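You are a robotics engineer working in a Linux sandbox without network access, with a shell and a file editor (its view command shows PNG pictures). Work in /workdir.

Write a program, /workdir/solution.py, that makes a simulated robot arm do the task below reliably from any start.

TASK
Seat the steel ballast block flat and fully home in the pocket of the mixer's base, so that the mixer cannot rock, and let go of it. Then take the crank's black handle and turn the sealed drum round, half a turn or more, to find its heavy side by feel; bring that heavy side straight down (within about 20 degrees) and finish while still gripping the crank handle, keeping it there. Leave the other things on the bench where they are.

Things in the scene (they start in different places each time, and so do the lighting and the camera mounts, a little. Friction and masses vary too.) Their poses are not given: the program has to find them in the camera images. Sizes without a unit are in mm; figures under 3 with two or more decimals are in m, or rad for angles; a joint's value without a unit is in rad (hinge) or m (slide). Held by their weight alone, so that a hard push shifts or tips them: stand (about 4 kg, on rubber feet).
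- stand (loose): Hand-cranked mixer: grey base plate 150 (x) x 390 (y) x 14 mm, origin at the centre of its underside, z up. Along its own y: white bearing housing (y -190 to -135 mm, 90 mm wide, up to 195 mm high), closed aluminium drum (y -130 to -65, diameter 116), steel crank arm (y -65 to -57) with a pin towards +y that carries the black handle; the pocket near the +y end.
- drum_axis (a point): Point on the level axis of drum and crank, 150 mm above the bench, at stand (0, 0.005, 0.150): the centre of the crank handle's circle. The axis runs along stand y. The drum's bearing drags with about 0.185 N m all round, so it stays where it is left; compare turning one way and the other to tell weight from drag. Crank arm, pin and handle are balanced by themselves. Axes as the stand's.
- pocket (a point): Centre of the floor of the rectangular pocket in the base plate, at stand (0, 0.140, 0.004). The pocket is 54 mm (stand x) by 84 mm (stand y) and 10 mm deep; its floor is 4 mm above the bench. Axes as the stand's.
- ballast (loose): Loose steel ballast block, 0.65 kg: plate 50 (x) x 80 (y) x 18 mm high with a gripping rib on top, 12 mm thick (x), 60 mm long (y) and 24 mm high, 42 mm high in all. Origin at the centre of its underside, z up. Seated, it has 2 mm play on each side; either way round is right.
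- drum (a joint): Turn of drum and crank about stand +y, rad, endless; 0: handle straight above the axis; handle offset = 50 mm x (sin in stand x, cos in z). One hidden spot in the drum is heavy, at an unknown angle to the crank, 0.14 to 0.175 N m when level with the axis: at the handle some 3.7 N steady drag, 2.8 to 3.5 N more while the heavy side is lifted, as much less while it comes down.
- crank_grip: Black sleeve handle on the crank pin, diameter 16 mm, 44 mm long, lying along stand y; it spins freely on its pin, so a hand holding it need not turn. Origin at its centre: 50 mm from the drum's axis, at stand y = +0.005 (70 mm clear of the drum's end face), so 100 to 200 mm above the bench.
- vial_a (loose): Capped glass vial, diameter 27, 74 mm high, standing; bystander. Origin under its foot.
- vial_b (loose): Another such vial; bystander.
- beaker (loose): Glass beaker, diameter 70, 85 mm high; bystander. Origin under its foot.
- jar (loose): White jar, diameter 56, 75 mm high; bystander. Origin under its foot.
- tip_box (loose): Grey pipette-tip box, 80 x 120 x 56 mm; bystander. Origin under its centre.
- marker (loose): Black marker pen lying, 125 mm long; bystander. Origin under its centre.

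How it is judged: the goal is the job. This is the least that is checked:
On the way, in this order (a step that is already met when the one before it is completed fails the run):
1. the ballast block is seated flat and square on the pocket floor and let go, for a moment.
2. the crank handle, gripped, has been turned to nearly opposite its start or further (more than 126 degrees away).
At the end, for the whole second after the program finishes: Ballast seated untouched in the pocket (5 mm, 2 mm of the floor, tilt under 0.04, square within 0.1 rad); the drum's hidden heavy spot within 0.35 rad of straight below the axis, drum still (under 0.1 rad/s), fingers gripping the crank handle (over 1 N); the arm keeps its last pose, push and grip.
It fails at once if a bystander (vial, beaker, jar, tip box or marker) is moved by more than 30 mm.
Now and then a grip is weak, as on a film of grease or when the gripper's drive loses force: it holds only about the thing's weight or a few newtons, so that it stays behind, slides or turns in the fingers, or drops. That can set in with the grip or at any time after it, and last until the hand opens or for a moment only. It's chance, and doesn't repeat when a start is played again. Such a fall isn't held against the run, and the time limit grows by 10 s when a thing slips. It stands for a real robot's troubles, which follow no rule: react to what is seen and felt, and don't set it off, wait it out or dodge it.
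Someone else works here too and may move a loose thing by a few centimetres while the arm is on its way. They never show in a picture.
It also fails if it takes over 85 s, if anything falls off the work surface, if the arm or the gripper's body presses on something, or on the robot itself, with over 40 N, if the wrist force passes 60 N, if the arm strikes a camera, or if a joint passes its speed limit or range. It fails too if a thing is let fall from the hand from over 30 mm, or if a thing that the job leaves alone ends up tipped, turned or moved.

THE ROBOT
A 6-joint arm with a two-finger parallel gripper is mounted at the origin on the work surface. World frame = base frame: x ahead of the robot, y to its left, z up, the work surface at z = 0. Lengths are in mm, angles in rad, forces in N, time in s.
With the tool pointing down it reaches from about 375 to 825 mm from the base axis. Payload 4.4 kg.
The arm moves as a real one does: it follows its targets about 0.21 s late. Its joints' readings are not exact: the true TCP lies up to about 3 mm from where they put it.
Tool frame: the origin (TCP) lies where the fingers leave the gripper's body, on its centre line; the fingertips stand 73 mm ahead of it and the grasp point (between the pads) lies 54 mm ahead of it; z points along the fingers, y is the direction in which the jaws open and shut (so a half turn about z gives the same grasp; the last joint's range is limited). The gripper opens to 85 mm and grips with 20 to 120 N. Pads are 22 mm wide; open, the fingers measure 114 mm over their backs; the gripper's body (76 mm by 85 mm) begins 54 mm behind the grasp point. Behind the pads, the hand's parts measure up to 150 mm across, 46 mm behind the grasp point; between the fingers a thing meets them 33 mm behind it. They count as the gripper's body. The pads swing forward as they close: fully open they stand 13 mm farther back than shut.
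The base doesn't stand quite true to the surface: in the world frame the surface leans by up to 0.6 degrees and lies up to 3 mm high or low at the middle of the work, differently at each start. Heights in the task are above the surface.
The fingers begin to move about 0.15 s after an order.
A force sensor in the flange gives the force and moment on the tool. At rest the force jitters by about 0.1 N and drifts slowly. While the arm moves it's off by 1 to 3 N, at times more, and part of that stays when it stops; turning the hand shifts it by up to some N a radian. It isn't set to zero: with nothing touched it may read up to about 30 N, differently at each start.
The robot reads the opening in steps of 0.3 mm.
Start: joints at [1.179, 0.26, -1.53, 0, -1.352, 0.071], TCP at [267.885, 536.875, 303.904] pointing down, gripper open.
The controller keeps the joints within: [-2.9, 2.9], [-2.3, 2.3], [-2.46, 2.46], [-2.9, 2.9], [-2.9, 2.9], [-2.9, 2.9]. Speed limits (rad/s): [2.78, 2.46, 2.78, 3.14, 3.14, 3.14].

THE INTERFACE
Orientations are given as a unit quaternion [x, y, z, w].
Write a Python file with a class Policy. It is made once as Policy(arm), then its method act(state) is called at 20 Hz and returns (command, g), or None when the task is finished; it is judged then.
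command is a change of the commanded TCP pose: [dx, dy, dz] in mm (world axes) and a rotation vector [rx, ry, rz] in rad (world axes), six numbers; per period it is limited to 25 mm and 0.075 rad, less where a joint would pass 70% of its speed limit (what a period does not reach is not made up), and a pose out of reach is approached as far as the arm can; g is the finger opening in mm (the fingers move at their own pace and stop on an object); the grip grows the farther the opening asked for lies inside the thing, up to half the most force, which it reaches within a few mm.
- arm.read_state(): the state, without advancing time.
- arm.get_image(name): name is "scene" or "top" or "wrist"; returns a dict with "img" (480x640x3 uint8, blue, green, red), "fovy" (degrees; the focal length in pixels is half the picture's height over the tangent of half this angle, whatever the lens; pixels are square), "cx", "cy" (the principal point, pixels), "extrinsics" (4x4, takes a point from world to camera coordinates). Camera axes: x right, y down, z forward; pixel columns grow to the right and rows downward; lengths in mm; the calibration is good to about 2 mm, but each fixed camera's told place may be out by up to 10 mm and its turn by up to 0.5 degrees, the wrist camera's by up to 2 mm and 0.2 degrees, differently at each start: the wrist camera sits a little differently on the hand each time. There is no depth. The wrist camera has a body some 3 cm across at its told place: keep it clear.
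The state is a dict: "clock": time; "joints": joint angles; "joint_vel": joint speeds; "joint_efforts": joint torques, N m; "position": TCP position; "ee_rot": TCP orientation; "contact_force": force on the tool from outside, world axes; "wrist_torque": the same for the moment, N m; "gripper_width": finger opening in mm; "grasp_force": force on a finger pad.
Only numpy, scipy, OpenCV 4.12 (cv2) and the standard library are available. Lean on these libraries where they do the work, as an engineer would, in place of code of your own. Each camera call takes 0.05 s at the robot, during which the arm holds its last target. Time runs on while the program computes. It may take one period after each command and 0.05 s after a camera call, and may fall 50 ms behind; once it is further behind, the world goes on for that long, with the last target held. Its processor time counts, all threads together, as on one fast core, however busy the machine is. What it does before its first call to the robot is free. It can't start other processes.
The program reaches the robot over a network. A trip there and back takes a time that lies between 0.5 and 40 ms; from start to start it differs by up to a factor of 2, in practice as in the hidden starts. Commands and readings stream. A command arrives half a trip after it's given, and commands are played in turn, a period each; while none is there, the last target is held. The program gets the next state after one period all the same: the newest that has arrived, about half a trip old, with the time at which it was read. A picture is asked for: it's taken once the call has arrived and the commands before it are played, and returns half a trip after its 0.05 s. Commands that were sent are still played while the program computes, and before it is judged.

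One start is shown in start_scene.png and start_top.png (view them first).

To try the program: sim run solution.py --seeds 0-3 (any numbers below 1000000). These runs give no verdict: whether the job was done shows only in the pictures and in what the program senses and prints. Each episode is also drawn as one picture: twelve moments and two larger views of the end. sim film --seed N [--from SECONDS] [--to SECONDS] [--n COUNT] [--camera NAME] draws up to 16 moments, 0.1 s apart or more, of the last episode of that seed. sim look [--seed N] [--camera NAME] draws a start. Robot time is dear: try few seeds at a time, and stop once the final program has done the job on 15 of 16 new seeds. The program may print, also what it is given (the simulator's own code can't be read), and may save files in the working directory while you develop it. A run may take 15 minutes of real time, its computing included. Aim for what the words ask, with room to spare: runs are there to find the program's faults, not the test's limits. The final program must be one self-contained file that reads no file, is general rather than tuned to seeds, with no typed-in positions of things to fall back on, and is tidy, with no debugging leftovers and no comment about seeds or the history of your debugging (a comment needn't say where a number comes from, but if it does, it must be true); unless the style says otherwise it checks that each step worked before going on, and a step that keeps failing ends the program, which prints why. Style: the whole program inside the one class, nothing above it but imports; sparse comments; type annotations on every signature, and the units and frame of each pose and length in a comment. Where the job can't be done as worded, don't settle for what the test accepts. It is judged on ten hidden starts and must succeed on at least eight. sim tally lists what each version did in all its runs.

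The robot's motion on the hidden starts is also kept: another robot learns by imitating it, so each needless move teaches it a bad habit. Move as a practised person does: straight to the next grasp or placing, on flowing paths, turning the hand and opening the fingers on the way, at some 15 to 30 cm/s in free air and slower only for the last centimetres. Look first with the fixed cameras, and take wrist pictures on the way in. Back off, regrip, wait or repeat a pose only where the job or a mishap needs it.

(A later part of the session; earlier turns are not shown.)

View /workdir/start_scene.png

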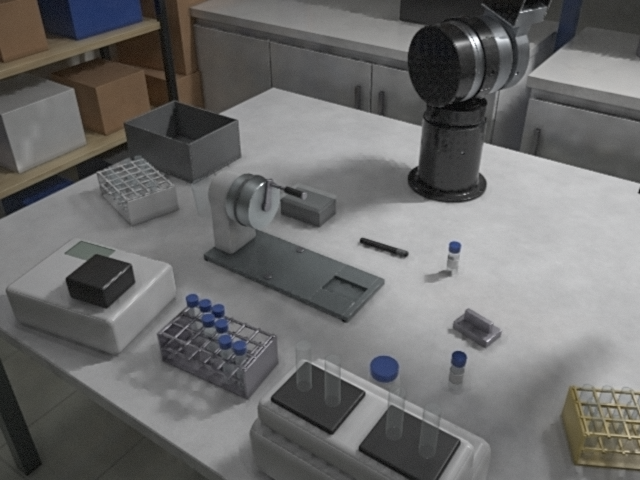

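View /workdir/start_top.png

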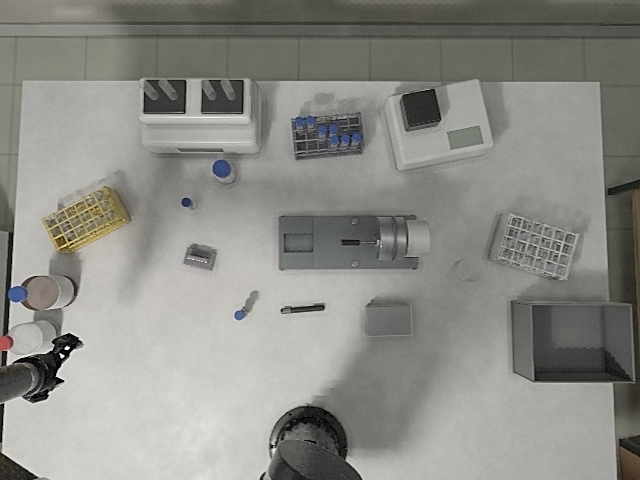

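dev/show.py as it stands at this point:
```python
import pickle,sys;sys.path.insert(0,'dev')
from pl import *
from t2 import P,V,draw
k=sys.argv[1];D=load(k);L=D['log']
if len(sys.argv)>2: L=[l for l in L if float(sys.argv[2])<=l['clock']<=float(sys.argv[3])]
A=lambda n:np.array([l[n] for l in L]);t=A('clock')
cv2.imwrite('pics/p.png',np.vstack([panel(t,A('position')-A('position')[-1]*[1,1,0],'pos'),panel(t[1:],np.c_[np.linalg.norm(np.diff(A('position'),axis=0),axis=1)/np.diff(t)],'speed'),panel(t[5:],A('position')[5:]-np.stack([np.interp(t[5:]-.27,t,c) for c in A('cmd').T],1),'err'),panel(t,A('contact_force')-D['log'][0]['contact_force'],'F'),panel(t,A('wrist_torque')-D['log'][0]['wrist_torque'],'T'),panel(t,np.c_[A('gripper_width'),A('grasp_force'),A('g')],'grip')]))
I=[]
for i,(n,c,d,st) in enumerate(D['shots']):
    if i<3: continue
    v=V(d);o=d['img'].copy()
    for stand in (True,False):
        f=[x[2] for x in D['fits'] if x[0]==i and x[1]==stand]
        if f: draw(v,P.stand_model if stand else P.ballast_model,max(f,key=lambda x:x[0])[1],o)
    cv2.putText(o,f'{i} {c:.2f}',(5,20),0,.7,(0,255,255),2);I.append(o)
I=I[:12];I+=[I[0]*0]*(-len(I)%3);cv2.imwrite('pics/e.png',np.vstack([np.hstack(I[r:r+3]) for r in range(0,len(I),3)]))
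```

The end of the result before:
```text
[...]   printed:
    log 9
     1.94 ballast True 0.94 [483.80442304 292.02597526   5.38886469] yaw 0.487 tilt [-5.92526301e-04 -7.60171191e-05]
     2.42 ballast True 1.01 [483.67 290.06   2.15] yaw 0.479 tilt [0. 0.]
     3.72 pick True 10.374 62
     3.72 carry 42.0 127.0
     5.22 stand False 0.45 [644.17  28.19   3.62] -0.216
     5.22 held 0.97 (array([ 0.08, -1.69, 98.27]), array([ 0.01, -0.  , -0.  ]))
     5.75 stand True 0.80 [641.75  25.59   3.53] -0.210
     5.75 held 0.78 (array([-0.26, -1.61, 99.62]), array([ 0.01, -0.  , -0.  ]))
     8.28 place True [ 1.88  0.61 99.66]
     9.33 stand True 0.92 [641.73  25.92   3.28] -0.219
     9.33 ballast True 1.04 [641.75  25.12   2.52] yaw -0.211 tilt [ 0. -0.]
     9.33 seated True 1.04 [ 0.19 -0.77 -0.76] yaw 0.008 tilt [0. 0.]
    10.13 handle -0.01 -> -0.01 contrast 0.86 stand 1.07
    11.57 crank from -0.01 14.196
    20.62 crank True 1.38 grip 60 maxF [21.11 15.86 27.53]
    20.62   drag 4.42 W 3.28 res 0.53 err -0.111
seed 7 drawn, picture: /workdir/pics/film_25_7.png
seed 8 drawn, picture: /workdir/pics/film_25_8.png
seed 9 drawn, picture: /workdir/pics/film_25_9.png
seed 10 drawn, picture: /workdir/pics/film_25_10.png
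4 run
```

```bash
cd /workdir; python3 dev/show.py 8; mv pics/e.png pics/e8.png; python3 dev/show.py 6; mv pics/e.png pics/e6.png; python3 dev/show.py 7 9 22
```

View /workdir/pics/e8.png

View /workdir/pics/e6.png

View /workdir/pics/e.png

View /workdir/pics/p.png

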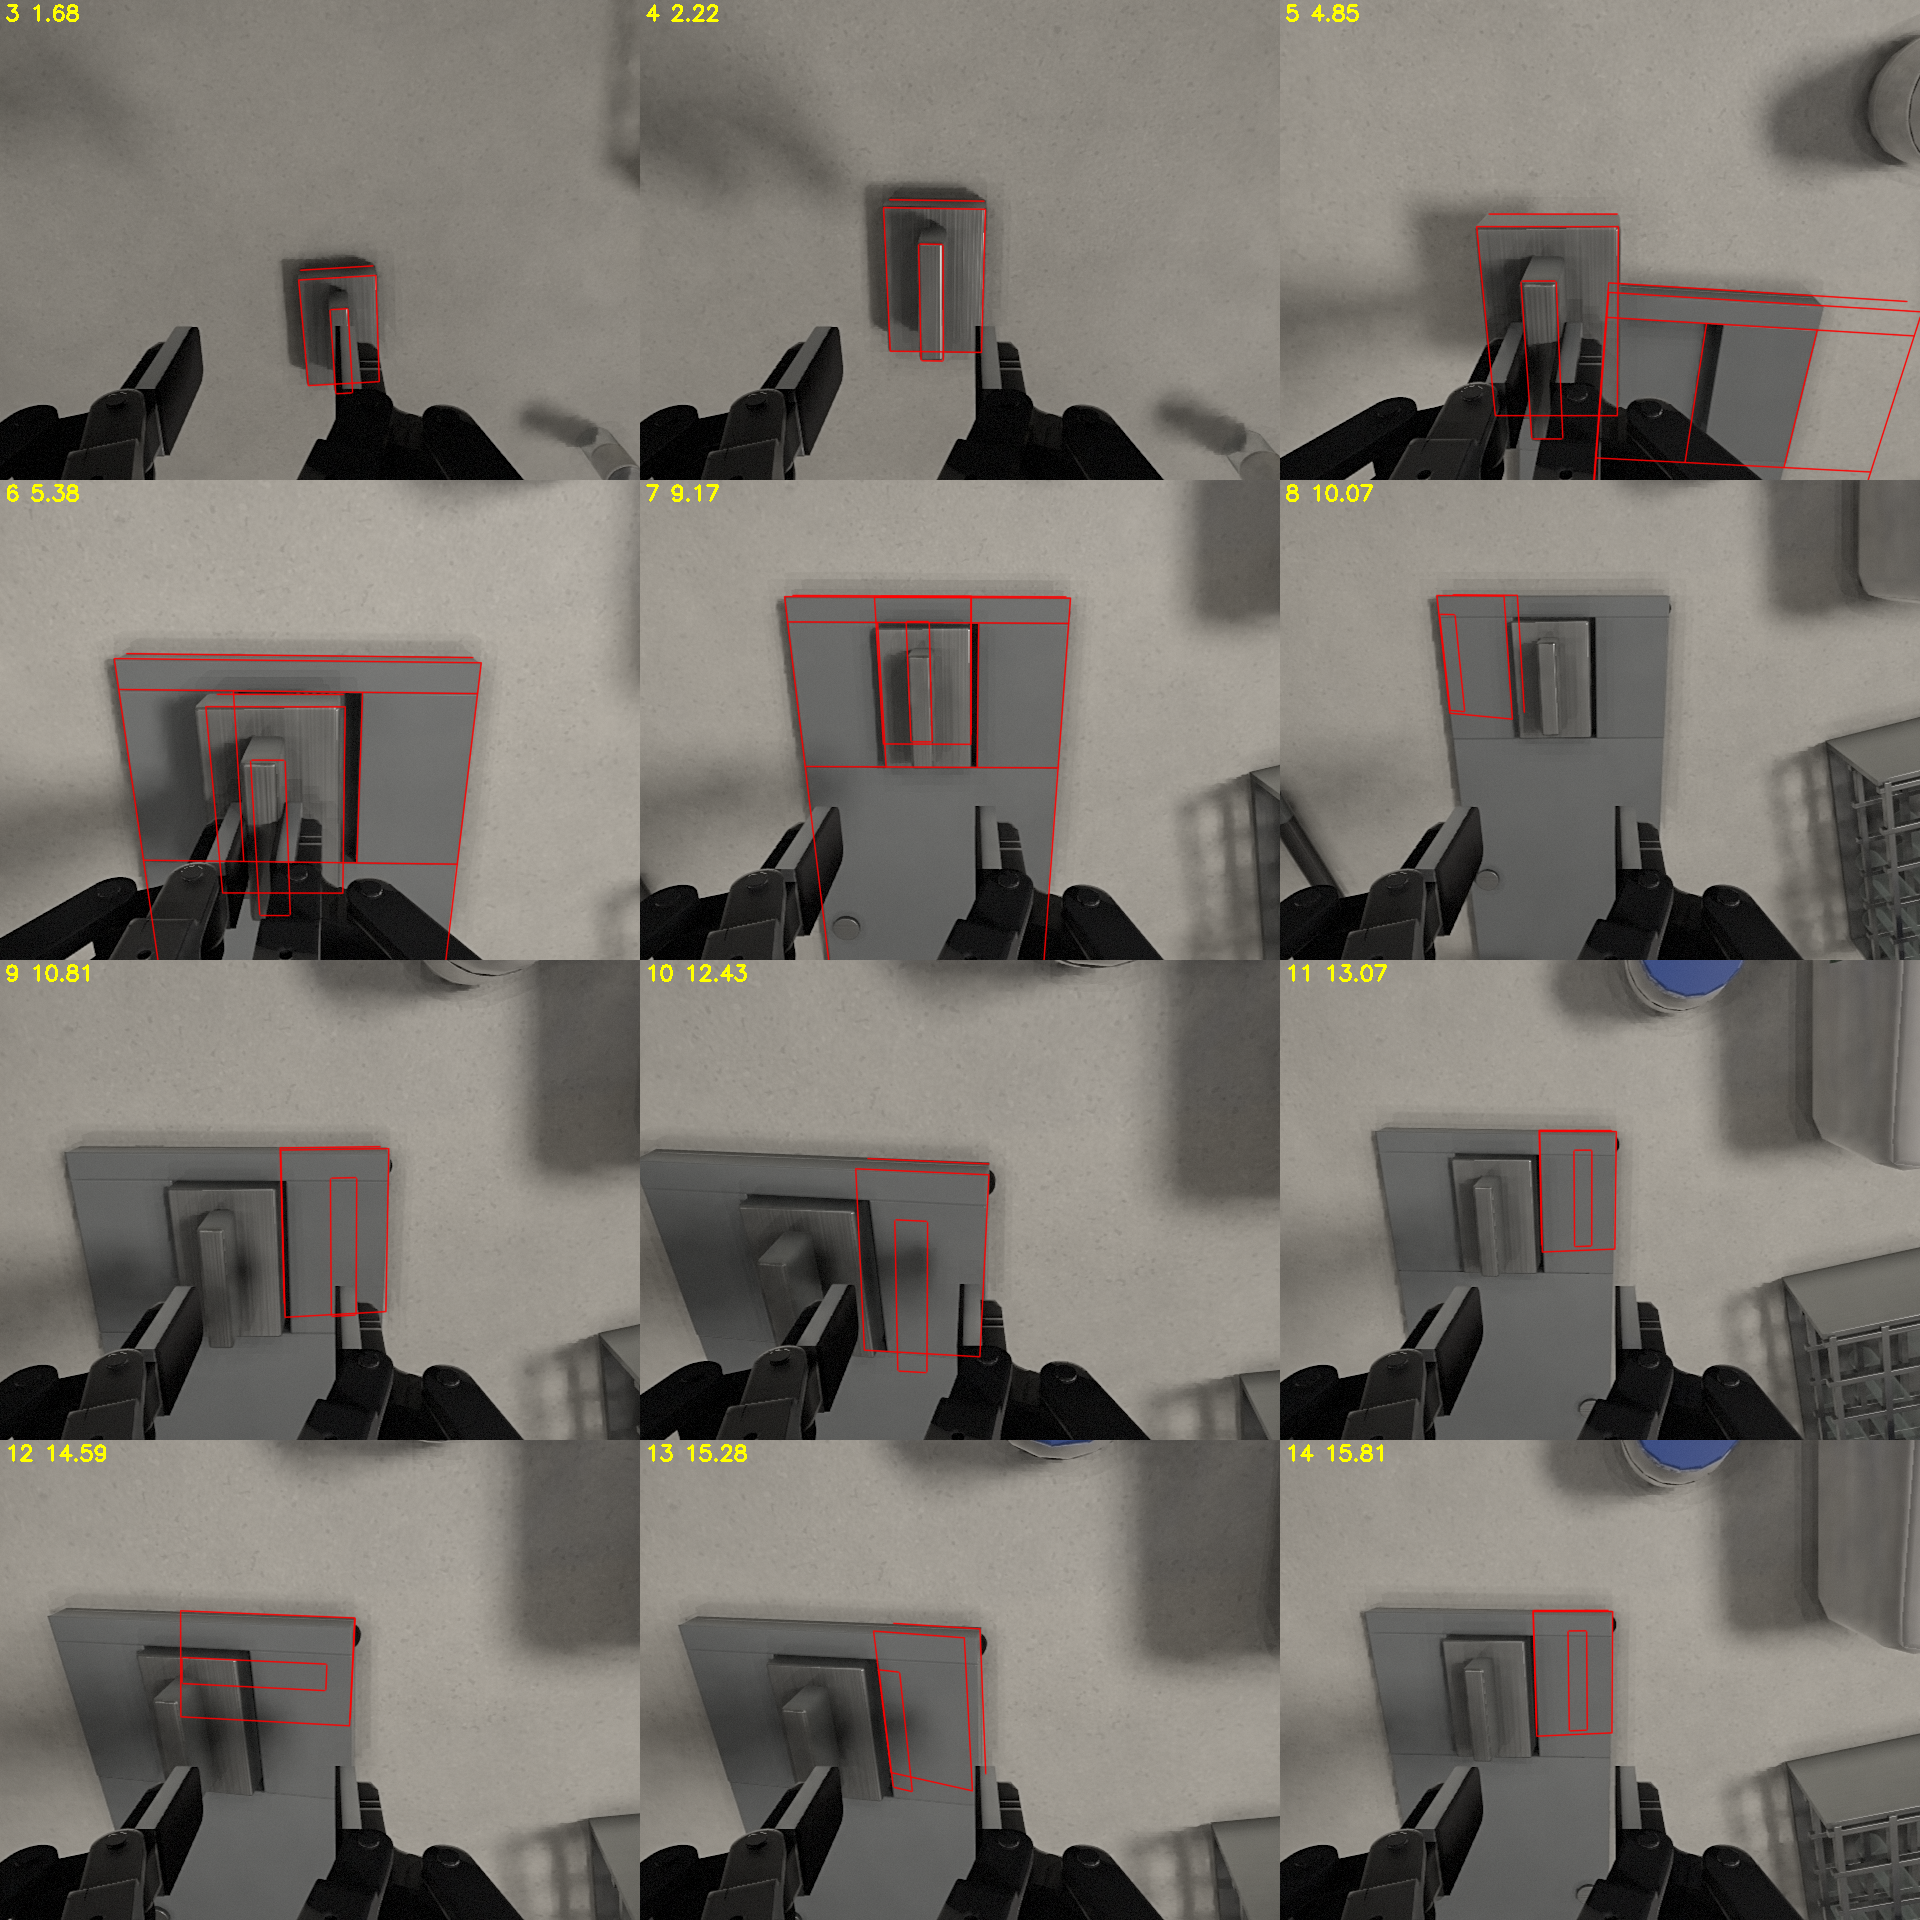

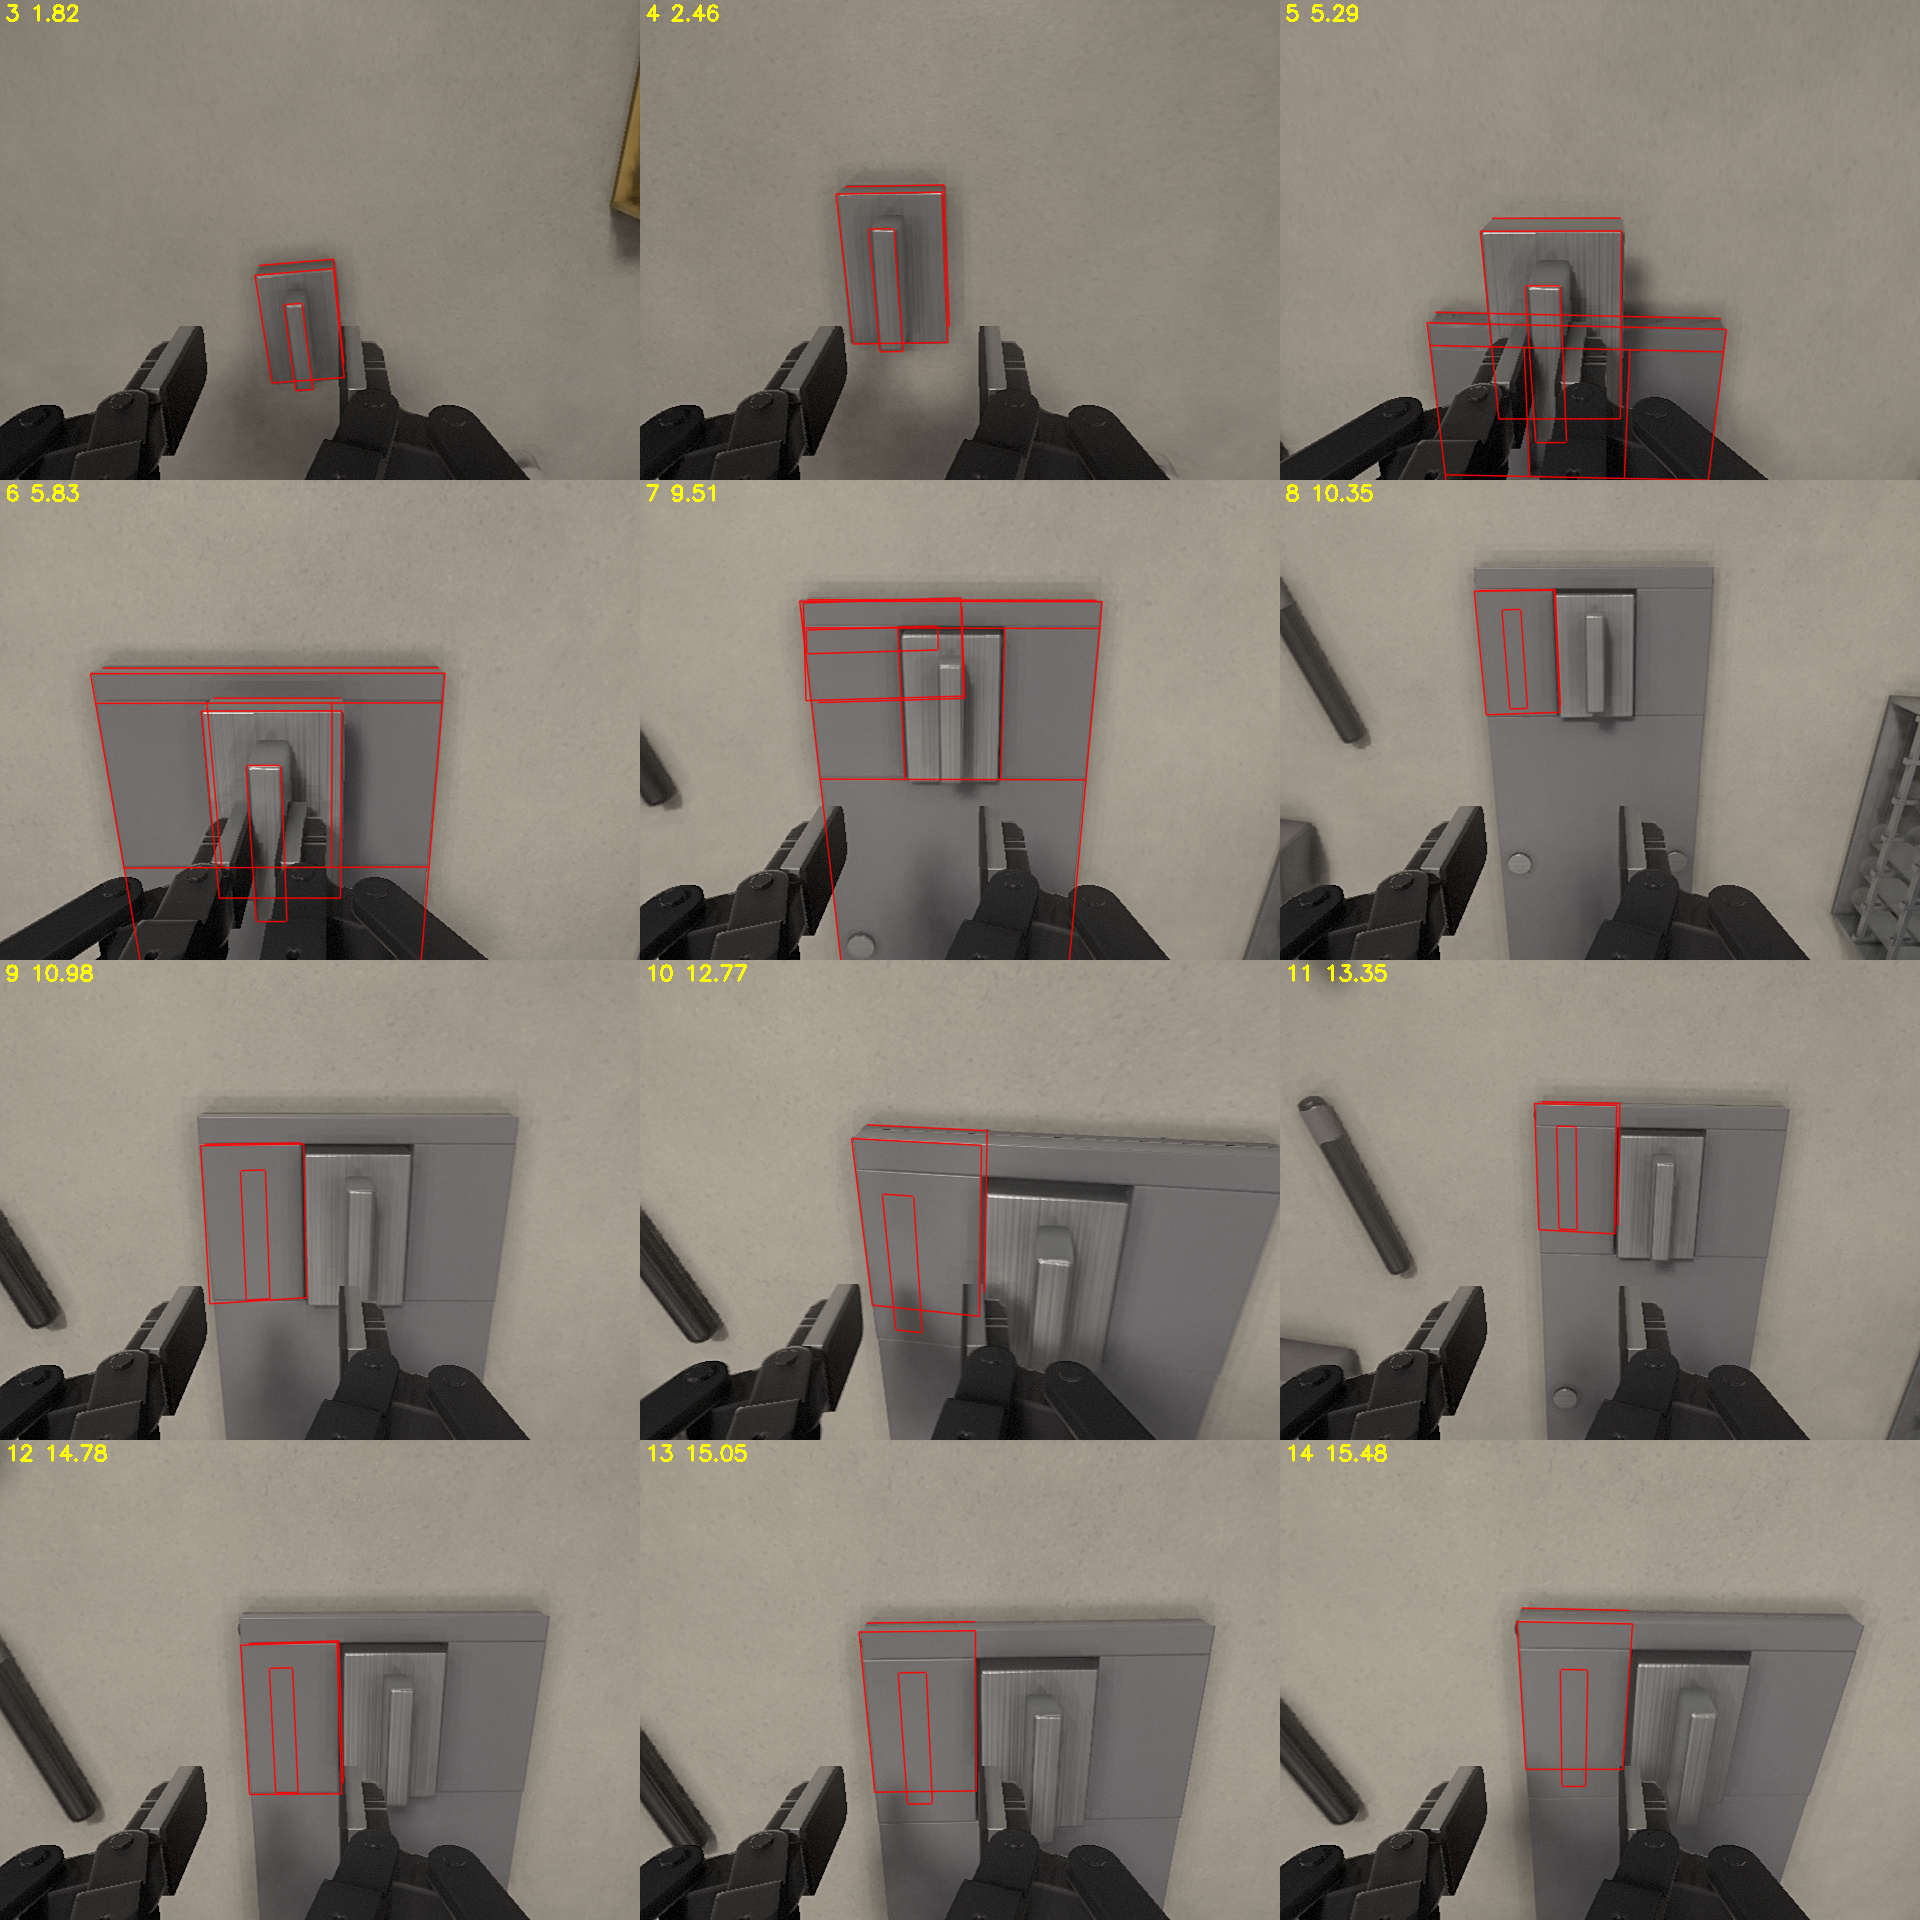

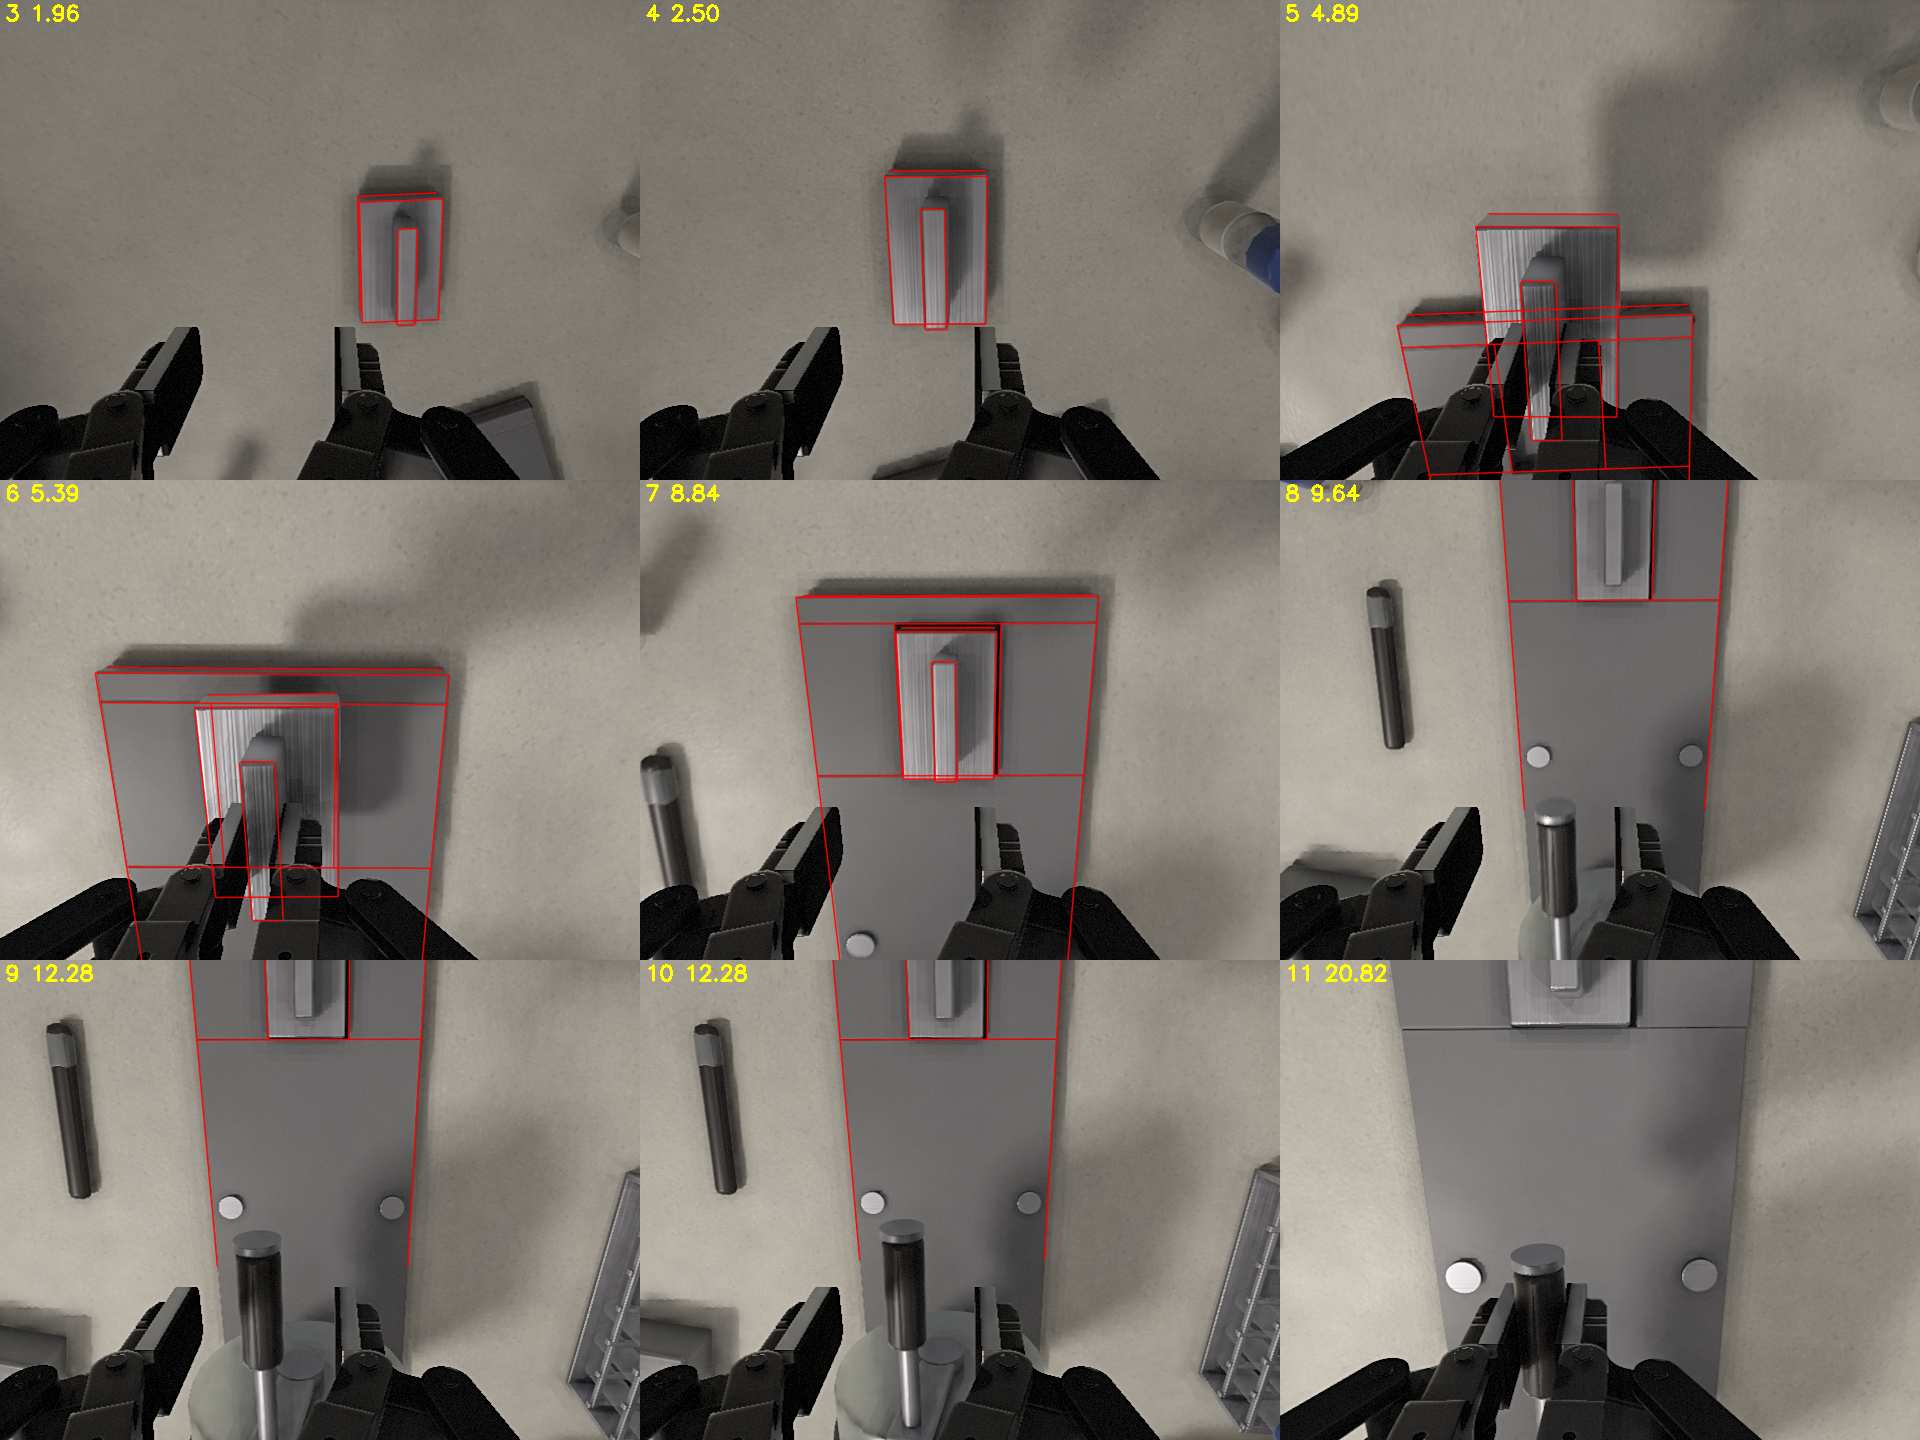

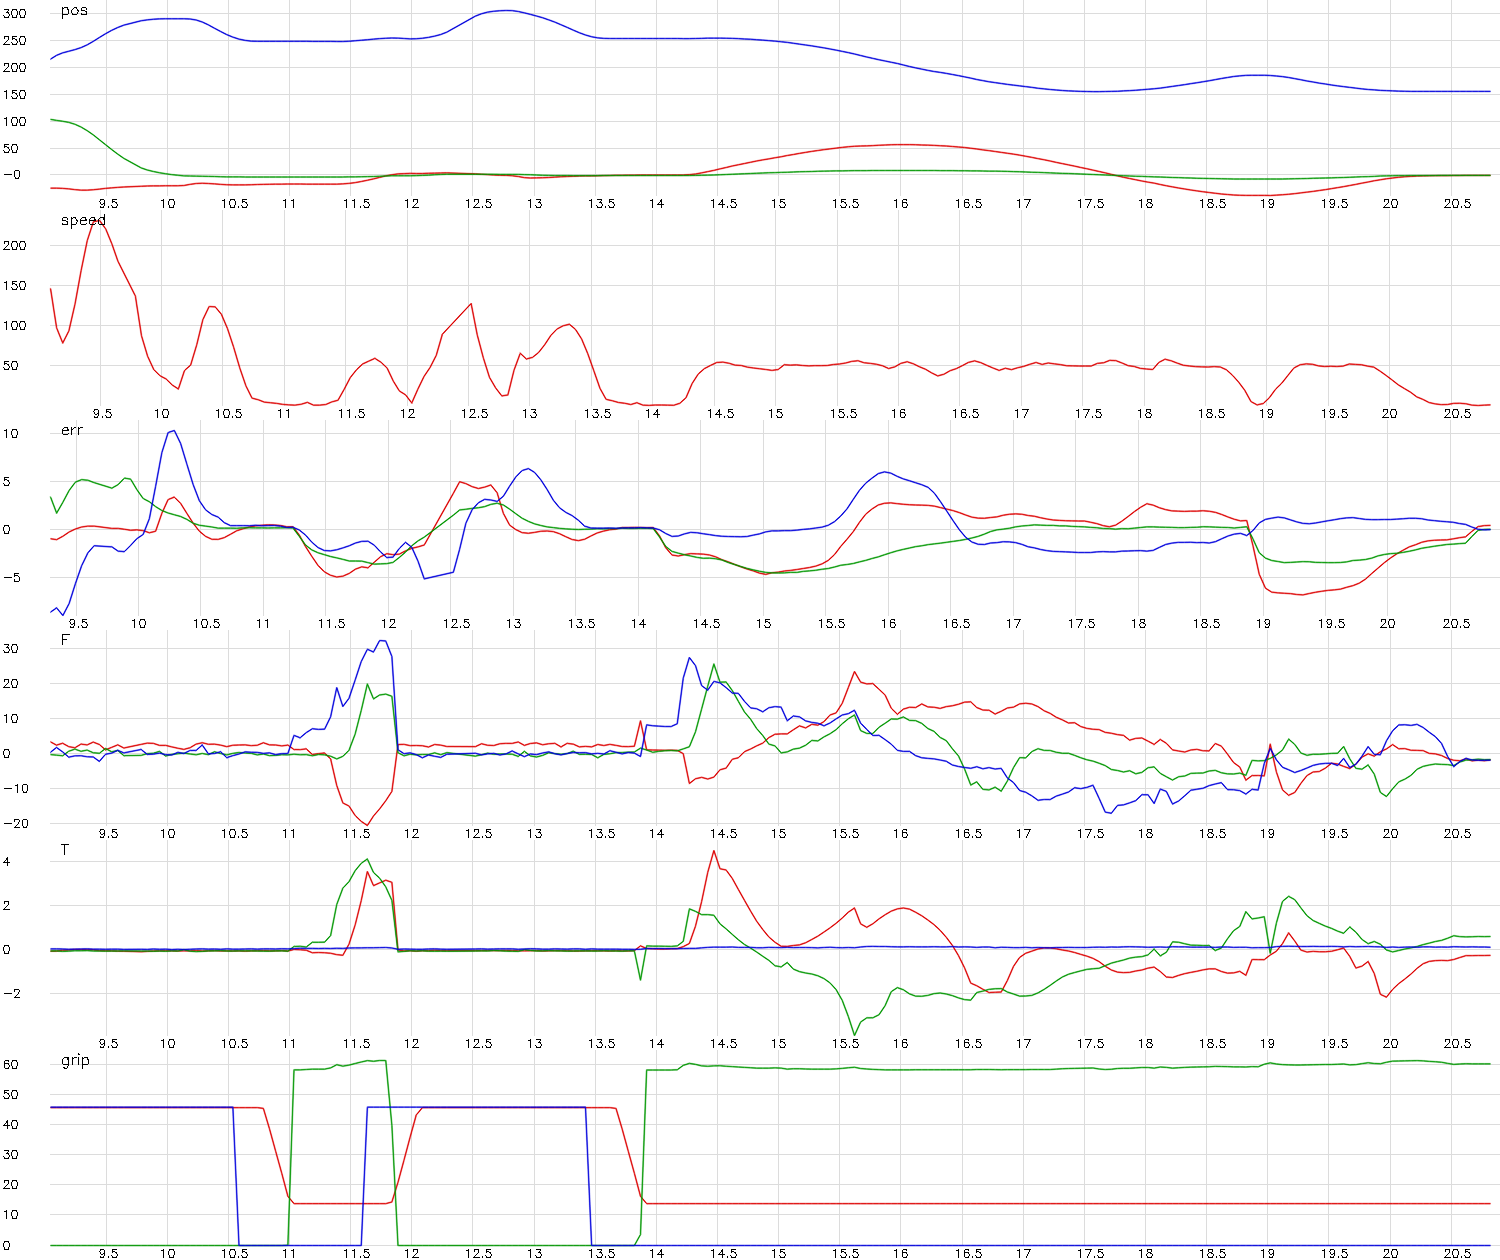

